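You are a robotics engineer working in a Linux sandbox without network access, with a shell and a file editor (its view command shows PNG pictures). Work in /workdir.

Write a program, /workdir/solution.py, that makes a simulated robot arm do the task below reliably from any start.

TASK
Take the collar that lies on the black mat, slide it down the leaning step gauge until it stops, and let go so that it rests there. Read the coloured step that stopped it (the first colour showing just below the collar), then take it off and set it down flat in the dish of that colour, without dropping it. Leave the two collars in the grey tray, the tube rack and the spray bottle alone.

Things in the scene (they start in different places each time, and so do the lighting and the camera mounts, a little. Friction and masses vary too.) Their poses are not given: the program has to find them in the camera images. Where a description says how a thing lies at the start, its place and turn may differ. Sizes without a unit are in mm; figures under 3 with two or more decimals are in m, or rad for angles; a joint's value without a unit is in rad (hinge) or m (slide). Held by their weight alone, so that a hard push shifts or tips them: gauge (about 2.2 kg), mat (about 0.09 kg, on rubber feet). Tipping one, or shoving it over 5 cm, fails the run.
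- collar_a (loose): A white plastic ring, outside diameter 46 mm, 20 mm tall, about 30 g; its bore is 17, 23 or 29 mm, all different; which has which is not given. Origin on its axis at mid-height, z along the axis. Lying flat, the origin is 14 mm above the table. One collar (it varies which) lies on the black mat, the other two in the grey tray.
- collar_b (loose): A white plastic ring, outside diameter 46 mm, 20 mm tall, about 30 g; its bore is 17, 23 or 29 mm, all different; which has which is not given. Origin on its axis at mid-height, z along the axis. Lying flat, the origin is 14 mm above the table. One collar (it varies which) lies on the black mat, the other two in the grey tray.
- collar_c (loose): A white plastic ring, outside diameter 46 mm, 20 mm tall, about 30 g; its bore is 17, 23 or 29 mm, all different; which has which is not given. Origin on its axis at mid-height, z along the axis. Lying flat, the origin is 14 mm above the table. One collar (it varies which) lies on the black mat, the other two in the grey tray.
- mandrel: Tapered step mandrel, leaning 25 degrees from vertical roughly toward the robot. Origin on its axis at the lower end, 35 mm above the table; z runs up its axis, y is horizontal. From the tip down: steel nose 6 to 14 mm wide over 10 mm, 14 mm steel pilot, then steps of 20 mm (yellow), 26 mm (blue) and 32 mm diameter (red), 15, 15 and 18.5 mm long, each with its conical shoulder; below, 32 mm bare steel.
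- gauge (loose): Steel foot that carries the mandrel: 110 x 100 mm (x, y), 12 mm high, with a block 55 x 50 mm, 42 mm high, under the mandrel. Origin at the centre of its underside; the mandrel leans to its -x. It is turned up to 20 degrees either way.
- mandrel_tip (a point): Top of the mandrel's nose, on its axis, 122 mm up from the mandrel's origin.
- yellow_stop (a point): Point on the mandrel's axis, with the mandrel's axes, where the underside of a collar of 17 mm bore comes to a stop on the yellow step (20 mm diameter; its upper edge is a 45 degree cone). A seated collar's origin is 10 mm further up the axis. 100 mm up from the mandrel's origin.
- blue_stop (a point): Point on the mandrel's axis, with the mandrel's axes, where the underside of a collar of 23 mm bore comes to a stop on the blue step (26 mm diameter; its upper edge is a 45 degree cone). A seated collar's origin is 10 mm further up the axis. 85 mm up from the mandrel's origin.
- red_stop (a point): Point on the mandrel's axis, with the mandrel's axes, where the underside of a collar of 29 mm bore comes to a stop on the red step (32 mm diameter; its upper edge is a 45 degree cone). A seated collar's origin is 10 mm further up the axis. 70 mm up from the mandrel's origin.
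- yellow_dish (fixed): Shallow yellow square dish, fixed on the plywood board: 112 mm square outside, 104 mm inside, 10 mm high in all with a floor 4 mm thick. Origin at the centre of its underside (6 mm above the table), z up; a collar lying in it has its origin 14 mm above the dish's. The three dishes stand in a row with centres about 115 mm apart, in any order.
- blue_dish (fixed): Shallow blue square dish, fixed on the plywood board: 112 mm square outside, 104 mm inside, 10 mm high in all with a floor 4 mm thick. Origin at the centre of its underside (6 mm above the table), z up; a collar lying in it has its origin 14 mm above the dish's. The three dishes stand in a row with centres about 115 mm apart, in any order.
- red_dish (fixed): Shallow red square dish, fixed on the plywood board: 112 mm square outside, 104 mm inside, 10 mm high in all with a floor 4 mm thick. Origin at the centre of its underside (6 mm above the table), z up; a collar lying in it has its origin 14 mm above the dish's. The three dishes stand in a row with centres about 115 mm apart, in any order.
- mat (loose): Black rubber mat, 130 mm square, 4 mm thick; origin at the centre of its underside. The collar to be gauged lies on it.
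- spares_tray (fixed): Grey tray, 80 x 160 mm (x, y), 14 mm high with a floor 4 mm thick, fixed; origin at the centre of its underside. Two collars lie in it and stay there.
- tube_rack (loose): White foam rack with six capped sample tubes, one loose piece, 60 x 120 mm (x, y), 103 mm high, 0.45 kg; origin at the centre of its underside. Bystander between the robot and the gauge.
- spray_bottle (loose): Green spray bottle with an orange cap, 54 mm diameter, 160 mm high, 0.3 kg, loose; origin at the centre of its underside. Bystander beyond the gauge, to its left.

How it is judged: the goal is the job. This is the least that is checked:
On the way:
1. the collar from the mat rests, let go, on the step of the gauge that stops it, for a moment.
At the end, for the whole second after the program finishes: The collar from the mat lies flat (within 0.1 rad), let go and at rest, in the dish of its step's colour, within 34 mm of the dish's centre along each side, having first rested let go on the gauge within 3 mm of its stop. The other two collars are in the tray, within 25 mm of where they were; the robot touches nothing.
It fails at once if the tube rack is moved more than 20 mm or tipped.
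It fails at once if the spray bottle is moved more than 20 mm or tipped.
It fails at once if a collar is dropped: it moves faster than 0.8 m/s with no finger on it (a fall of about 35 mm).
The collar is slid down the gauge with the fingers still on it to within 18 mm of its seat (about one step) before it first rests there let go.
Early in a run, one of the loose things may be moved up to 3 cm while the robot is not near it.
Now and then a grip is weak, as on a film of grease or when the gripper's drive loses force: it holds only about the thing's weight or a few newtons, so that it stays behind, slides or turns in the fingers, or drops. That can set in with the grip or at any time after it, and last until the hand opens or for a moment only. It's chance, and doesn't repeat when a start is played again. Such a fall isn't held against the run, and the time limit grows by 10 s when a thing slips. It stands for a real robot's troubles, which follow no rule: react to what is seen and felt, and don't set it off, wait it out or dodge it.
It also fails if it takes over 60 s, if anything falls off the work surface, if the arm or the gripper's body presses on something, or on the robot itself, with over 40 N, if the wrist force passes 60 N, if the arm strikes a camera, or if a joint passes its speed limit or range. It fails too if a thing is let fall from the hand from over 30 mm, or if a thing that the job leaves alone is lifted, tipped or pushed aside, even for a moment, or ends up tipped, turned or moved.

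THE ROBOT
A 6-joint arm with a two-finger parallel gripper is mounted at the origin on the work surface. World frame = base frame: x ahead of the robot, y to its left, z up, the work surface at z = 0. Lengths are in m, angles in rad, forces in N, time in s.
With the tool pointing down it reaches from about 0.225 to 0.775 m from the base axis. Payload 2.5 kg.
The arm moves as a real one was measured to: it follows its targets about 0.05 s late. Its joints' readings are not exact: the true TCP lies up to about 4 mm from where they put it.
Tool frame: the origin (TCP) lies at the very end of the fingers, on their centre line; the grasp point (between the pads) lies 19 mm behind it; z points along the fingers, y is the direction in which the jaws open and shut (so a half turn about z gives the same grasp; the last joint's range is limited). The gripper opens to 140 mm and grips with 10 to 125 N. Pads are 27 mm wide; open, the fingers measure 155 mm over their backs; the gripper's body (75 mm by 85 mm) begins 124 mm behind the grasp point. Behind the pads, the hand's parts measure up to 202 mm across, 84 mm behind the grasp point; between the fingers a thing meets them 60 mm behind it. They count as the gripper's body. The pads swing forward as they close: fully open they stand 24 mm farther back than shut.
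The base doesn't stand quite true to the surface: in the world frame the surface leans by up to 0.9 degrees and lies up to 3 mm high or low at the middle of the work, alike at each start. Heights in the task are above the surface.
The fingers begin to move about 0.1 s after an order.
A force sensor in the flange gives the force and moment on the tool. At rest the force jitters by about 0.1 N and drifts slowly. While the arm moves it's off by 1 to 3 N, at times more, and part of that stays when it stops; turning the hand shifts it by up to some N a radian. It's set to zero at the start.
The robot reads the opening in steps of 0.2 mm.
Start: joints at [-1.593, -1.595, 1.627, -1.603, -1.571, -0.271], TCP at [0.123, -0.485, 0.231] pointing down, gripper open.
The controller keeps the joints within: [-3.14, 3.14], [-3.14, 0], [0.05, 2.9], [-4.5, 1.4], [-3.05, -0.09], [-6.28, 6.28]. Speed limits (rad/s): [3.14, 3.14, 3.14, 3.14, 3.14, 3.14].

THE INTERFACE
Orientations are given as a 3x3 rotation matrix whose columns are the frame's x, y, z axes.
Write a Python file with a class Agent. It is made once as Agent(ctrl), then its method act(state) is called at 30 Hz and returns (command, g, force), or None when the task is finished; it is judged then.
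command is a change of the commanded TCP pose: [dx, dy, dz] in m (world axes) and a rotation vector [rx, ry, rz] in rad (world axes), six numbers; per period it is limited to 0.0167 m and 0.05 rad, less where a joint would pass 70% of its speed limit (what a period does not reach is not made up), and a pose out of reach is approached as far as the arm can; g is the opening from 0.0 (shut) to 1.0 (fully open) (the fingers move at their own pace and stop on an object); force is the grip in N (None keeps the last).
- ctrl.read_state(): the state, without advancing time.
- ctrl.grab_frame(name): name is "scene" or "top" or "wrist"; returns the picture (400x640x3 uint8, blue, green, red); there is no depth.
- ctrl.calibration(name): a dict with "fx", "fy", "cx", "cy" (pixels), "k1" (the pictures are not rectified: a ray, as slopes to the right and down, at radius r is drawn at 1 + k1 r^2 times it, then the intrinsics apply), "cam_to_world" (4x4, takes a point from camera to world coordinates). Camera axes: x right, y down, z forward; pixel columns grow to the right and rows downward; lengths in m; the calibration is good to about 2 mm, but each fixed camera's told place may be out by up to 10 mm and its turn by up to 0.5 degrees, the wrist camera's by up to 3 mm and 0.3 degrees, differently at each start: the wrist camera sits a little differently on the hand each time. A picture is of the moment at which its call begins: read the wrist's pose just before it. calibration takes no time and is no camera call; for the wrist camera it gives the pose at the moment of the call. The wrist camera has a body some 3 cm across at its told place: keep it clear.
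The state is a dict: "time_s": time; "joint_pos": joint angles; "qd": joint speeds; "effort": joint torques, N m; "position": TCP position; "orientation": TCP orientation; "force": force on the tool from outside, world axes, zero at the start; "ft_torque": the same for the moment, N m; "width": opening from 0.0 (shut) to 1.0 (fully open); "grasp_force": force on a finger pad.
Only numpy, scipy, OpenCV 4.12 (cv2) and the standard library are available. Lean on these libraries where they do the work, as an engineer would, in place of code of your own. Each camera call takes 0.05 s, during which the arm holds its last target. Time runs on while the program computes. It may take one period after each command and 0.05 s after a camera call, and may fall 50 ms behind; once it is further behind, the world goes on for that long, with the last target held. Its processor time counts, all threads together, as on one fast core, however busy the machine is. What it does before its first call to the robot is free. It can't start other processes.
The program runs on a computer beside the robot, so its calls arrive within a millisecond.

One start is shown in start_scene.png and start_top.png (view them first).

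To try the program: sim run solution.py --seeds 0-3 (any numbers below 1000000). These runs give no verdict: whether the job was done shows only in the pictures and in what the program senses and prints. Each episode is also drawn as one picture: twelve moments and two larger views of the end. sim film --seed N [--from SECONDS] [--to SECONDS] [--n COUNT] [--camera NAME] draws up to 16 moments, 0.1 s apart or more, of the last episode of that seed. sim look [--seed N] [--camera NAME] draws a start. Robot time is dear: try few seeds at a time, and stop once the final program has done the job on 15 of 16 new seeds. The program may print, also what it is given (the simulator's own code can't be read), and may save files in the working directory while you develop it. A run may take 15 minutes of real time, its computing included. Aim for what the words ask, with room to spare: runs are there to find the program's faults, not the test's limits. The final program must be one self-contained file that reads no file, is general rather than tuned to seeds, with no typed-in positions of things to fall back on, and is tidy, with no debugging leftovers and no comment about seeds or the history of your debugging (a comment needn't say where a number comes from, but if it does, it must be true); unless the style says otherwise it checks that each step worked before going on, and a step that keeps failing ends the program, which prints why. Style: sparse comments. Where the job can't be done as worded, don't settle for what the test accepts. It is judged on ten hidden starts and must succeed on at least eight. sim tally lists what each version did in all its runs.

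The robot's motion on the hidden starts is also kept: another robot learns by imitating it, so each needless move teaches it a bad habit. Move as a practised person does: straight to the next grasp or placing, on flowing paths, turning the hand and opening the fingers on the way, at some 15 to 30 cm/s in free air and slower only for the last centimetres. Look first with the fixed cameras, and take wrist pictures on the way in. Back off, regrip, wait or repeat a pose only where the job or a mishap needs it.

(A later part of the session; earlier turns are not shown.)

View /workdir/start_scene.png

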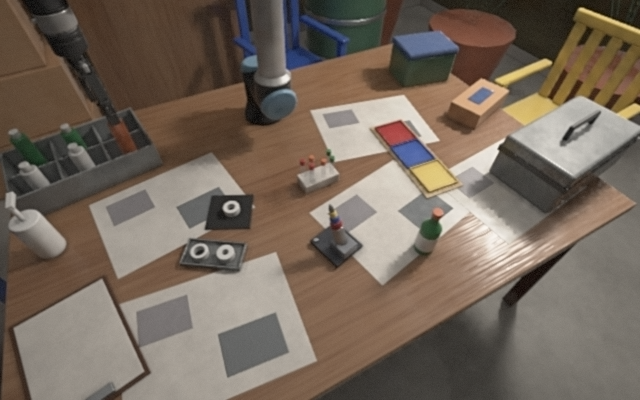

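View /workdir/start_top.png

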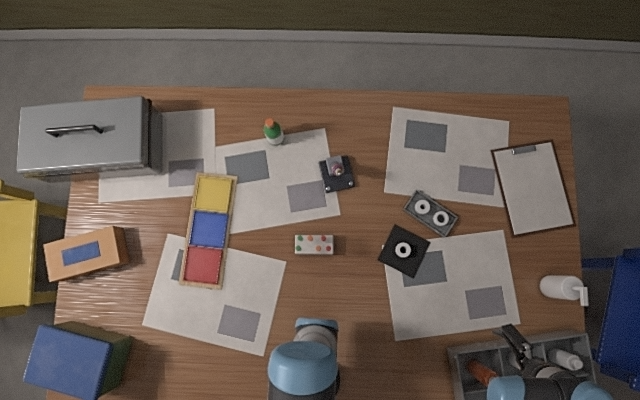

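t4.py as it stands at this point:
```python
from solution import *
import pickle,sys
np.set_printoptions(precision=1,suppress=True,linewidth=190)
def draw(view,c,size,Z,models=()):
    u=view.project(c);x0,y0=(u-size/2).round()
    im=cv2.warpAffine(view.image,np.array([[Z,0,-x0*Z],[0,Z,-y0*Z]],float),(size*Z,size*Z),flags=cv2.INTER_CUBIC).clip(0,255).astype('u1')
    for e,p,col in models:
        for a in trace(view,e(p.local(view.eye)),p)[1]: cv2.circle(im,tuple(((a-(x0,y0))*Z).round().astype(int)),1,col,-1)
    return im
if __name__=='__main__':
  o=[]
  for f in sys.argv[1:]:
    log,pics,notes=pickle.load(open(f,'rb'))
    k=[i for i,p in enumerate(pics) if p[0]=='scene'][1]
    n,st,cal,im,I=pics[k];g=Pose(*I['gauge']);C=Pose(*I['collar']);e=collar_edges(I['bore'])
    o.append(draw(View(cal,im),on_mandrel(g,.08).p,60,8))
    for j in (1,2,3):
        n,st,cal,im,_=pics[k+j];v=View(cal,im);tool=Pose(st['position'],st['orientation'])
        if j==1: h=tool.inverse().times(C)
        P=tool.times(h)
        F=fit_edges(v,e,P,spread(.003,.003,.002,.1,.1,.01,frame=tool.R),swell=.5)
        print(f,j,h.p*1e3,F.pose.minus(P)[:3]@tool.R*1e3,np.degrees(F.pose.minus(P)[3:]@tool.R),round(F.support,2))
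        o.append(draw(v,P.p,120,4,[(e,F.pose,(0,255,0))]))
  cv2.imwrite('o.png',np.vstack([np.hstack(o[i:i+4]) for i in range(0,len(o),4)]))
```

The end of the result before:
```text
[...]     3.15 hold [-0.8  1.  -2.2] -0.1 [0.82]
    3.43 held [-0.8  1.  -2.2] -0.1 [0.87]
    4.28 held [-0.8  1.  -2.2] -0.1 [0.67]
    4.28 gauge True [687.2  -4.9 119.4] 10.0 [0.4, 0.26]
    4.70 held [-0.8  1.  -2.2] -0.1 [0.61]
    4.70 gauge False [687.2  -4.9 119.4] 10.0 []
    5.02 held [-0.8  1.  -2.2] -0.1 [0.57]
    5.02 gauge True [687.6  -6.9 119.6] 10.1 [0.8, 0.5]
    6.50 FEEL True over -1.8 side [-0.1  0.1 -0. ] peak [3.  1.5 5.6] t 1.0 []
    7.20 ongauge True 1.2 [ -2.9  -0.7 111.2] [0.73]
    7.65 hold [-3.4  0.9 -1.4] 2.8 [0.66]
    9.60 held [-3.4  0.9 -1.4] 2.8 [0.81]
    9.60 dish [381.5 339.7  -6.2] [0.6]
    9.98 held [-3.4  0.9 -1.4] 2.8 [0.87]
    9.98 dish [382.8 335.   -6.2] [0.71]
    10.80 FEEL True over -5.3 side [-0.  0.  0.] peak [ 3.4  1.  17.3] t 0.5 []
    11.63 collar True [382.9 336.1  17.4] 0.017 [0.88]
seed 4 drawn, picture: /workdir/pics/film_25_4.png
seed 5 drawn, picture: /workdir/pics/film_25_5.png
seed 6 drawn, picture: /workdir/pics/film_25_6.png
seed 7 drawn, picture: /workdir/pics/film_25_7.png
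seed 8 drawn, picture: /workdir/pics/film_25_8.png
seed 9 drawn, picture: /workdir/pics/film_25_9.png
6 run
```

```bash
cd /workdir; cat > t5.py <<'E'
from t4 import *
np.set_printoptions(precision=2,suppress=True,linewidth=190)
o=[]
for f in sys.argv[1:]:
    log,pics,notes=pickle.load(open(f,'rb'))
    S=[p for p in pics if p[0]=='scene']
    bare=View(*S[1][2:4]);sc=View(*S[2][2:4]);g=Pose(*S[2][4]['gauge'])
    places = grid(g.p - 0.04, g.p + 0.04, g.p[2], 0.001).reshape(-1, 3)
    p,s=find_steps(bare,places,g.R);G=Pose(p,g.R);print(f,S[2][4]['bore'],(p-g.p)*1e3,round(s,2),read_step(sc,bare,g))
    for v in (bare,sc):
        r=[]
        for colour, step in reversed(STEPS.items()):
            frame = on_mandrel(G, step.lower_end)
            facing = unit(frame.local(v.eye) * (1, 1, 0))
            band = np.array([[step.radius * facing @ rot(UP * turn) + UP * up for turn in (-0.5, 0, 0.5)] for up in np.arange(-.002,.0121,.002)])
            r.append(tint(v.sample(frame.at(band)).mean(1), colour))
        print(*r)
        o.append(draw(v,on_mandrel(G,.08).p,50,8,[(mandrel_edges,on_mandrel(G,0),(0,255,0))] if v is bare else []))
    print('wrist',[round(float(find_steps(View(p[2],p[3]),places,g.R)[1]),2) for p in pics if p[0]=='wrist'][5:8])
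cv2.imwrite('o.png',np.vstack([np.hstack(o[i:i+4]) for i in range(0,len(o),4)]))
E
python3 t5.py L/r14997501.pkl L/r14995042.pkl L/r15001257.pkl L/r14992806.pkl L/r15010800.pkl L/r15012895.pkl
```

View /workdir/o.png

```text
L/r14997501.pkl 0.023 [-17.  12.   0.] 0.12 red
[0.09 0.13 0.16 0.2  0.24 0.26 0.28 0.3 ] [-0.21 -0.15 -0.07  0.01  0.08  0.12  0.13  0.1 ] [-0.07 -0.03  0.01  0.04  0.06  0.09  0.09  0.08]
[0.1  0.12 0.14 0.19 0.24 0.25 0.26 0.27] [-0.24 -0.2  -0.15 -0.1  -0.06 -0.04 -0.04 -0.04] [0.   0.01 0.01 0.02 0.02 0.02 0.02 0.01]
wrist [0.19, 0.13, 0.11]
L/r14995042.pkl 0.029 [16. -7.  0.] 0.1 None
[0.16 0.21 0.27 0.33 0.39 0.41 0.43 0.4 ] [-0.23 -0.14 -0.01  0.1   0.18  0.22  0.21  0.15] [-0.09 -0.04  0.01  0.04  0.06  0.07  0.08  0.07]
[0.04 0.05 0.05 0.05 0.05 0.04 0.04 0.05] [-0.14 -0.15 -0.17 -0.18 -0.22 -0.27 -0.31 -0.33] [-0.45 -0.38 -0.28 -0.18 -0.12 -0.07 -0.03 -0.02]
wrist [0.14, 0.11, 0.1]
L/r15001257.pkl 0.023 [-25.   8.   0.] -0.01 red
[0.05 0.08 0.12 0.17 0.22 0.24 0.26 0.28] [-0.26 -0.22 -0.17 -0.11 -0.04  0.02  0.03  0.01] [-0.11 -0.04  0.    0.04  0.07  0.09  0.1   0.09]
[ 0.18  0.17  0.15  0.12  0.06  0.02 -0.01 -0.04] [-0.09 -0.1  -0.09 -0.09 -0.08 -0.08 -0.07 -0.07] [-0.   -0.01 -0.01 -0.01 -0.02 -0.02 -0.03 -0.04]
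wrist [0.22, 0.17, 0.14]
L/r14992806.pkl 0.017 [-6.  8.  0.] 0.1 red
[0.07 0.12 0.18 0.24 0.28 0.31 0.34 0.37] [-0.25 -0.19 -0.11 -0.01  0.09  0.16  0.17  0.16] [-0.12 -0.08 -0.02  0.02  0.06  0.08  0.09  0.08]
[0.09 0.12 0.18 0.24 0.28 0.32 0.35 0.37] [-0.26 -0.21 -0.14 -0.05  0.04  0.1   0.13  0.12] [-0.13 -0.08 -0.05 -0.03 -0.01 -0.   -0.   -0.01]
wrist [0.17, 0.14, 0.14]
L/r15010800.pkl 0.029 [ 8. -2.  0.] 0.03 red
[0.06 0.09 0.12 0.16 0.21 0.25 0.27 0.28] [-0.25 -0.2  -0.15 -0.09 -0.03  0.02  0.04  0.02] [-0.05 -0.    0.04  0.07  0.1   0.11  0.11  0.1 ]
[0.05 0.08 0.1  0.13 0.15 0.15 0.13 0.09] [-0.16 -0.14 -0.13 -0.13 -0.13 -0.13 -0.12 -0.11] [0.04 0.06 0.09 0.11 0.13 0.13 0.13 0.12]
wrist [0.2, 0.13, 0.16]
L/r15012895.pkl 0.017 [-15.   9.   0.] 0.07 blue
[0.11 0.15 0.21 0.27 0.34 0.39 0.41 0.4 ] [-0.2  -0.1  -0.    0.11  0.18  0.22  0.21  0.16] [-0.14 -0.08 -0.03  0.    0.03  0.04  0.05  0.05]
[0.1  0.15 0.21 0.28 0.34 0.38 0.4  0.41] [-0.21 -0.11 -0.01  0.1   0.17  0.22  0.22  0.19] [-0.16 -0.11 -0.08 -0.06 -0.04 -0.03 -0.02 -0.02]
wrist [0.08, 0.05, 0.07]
```

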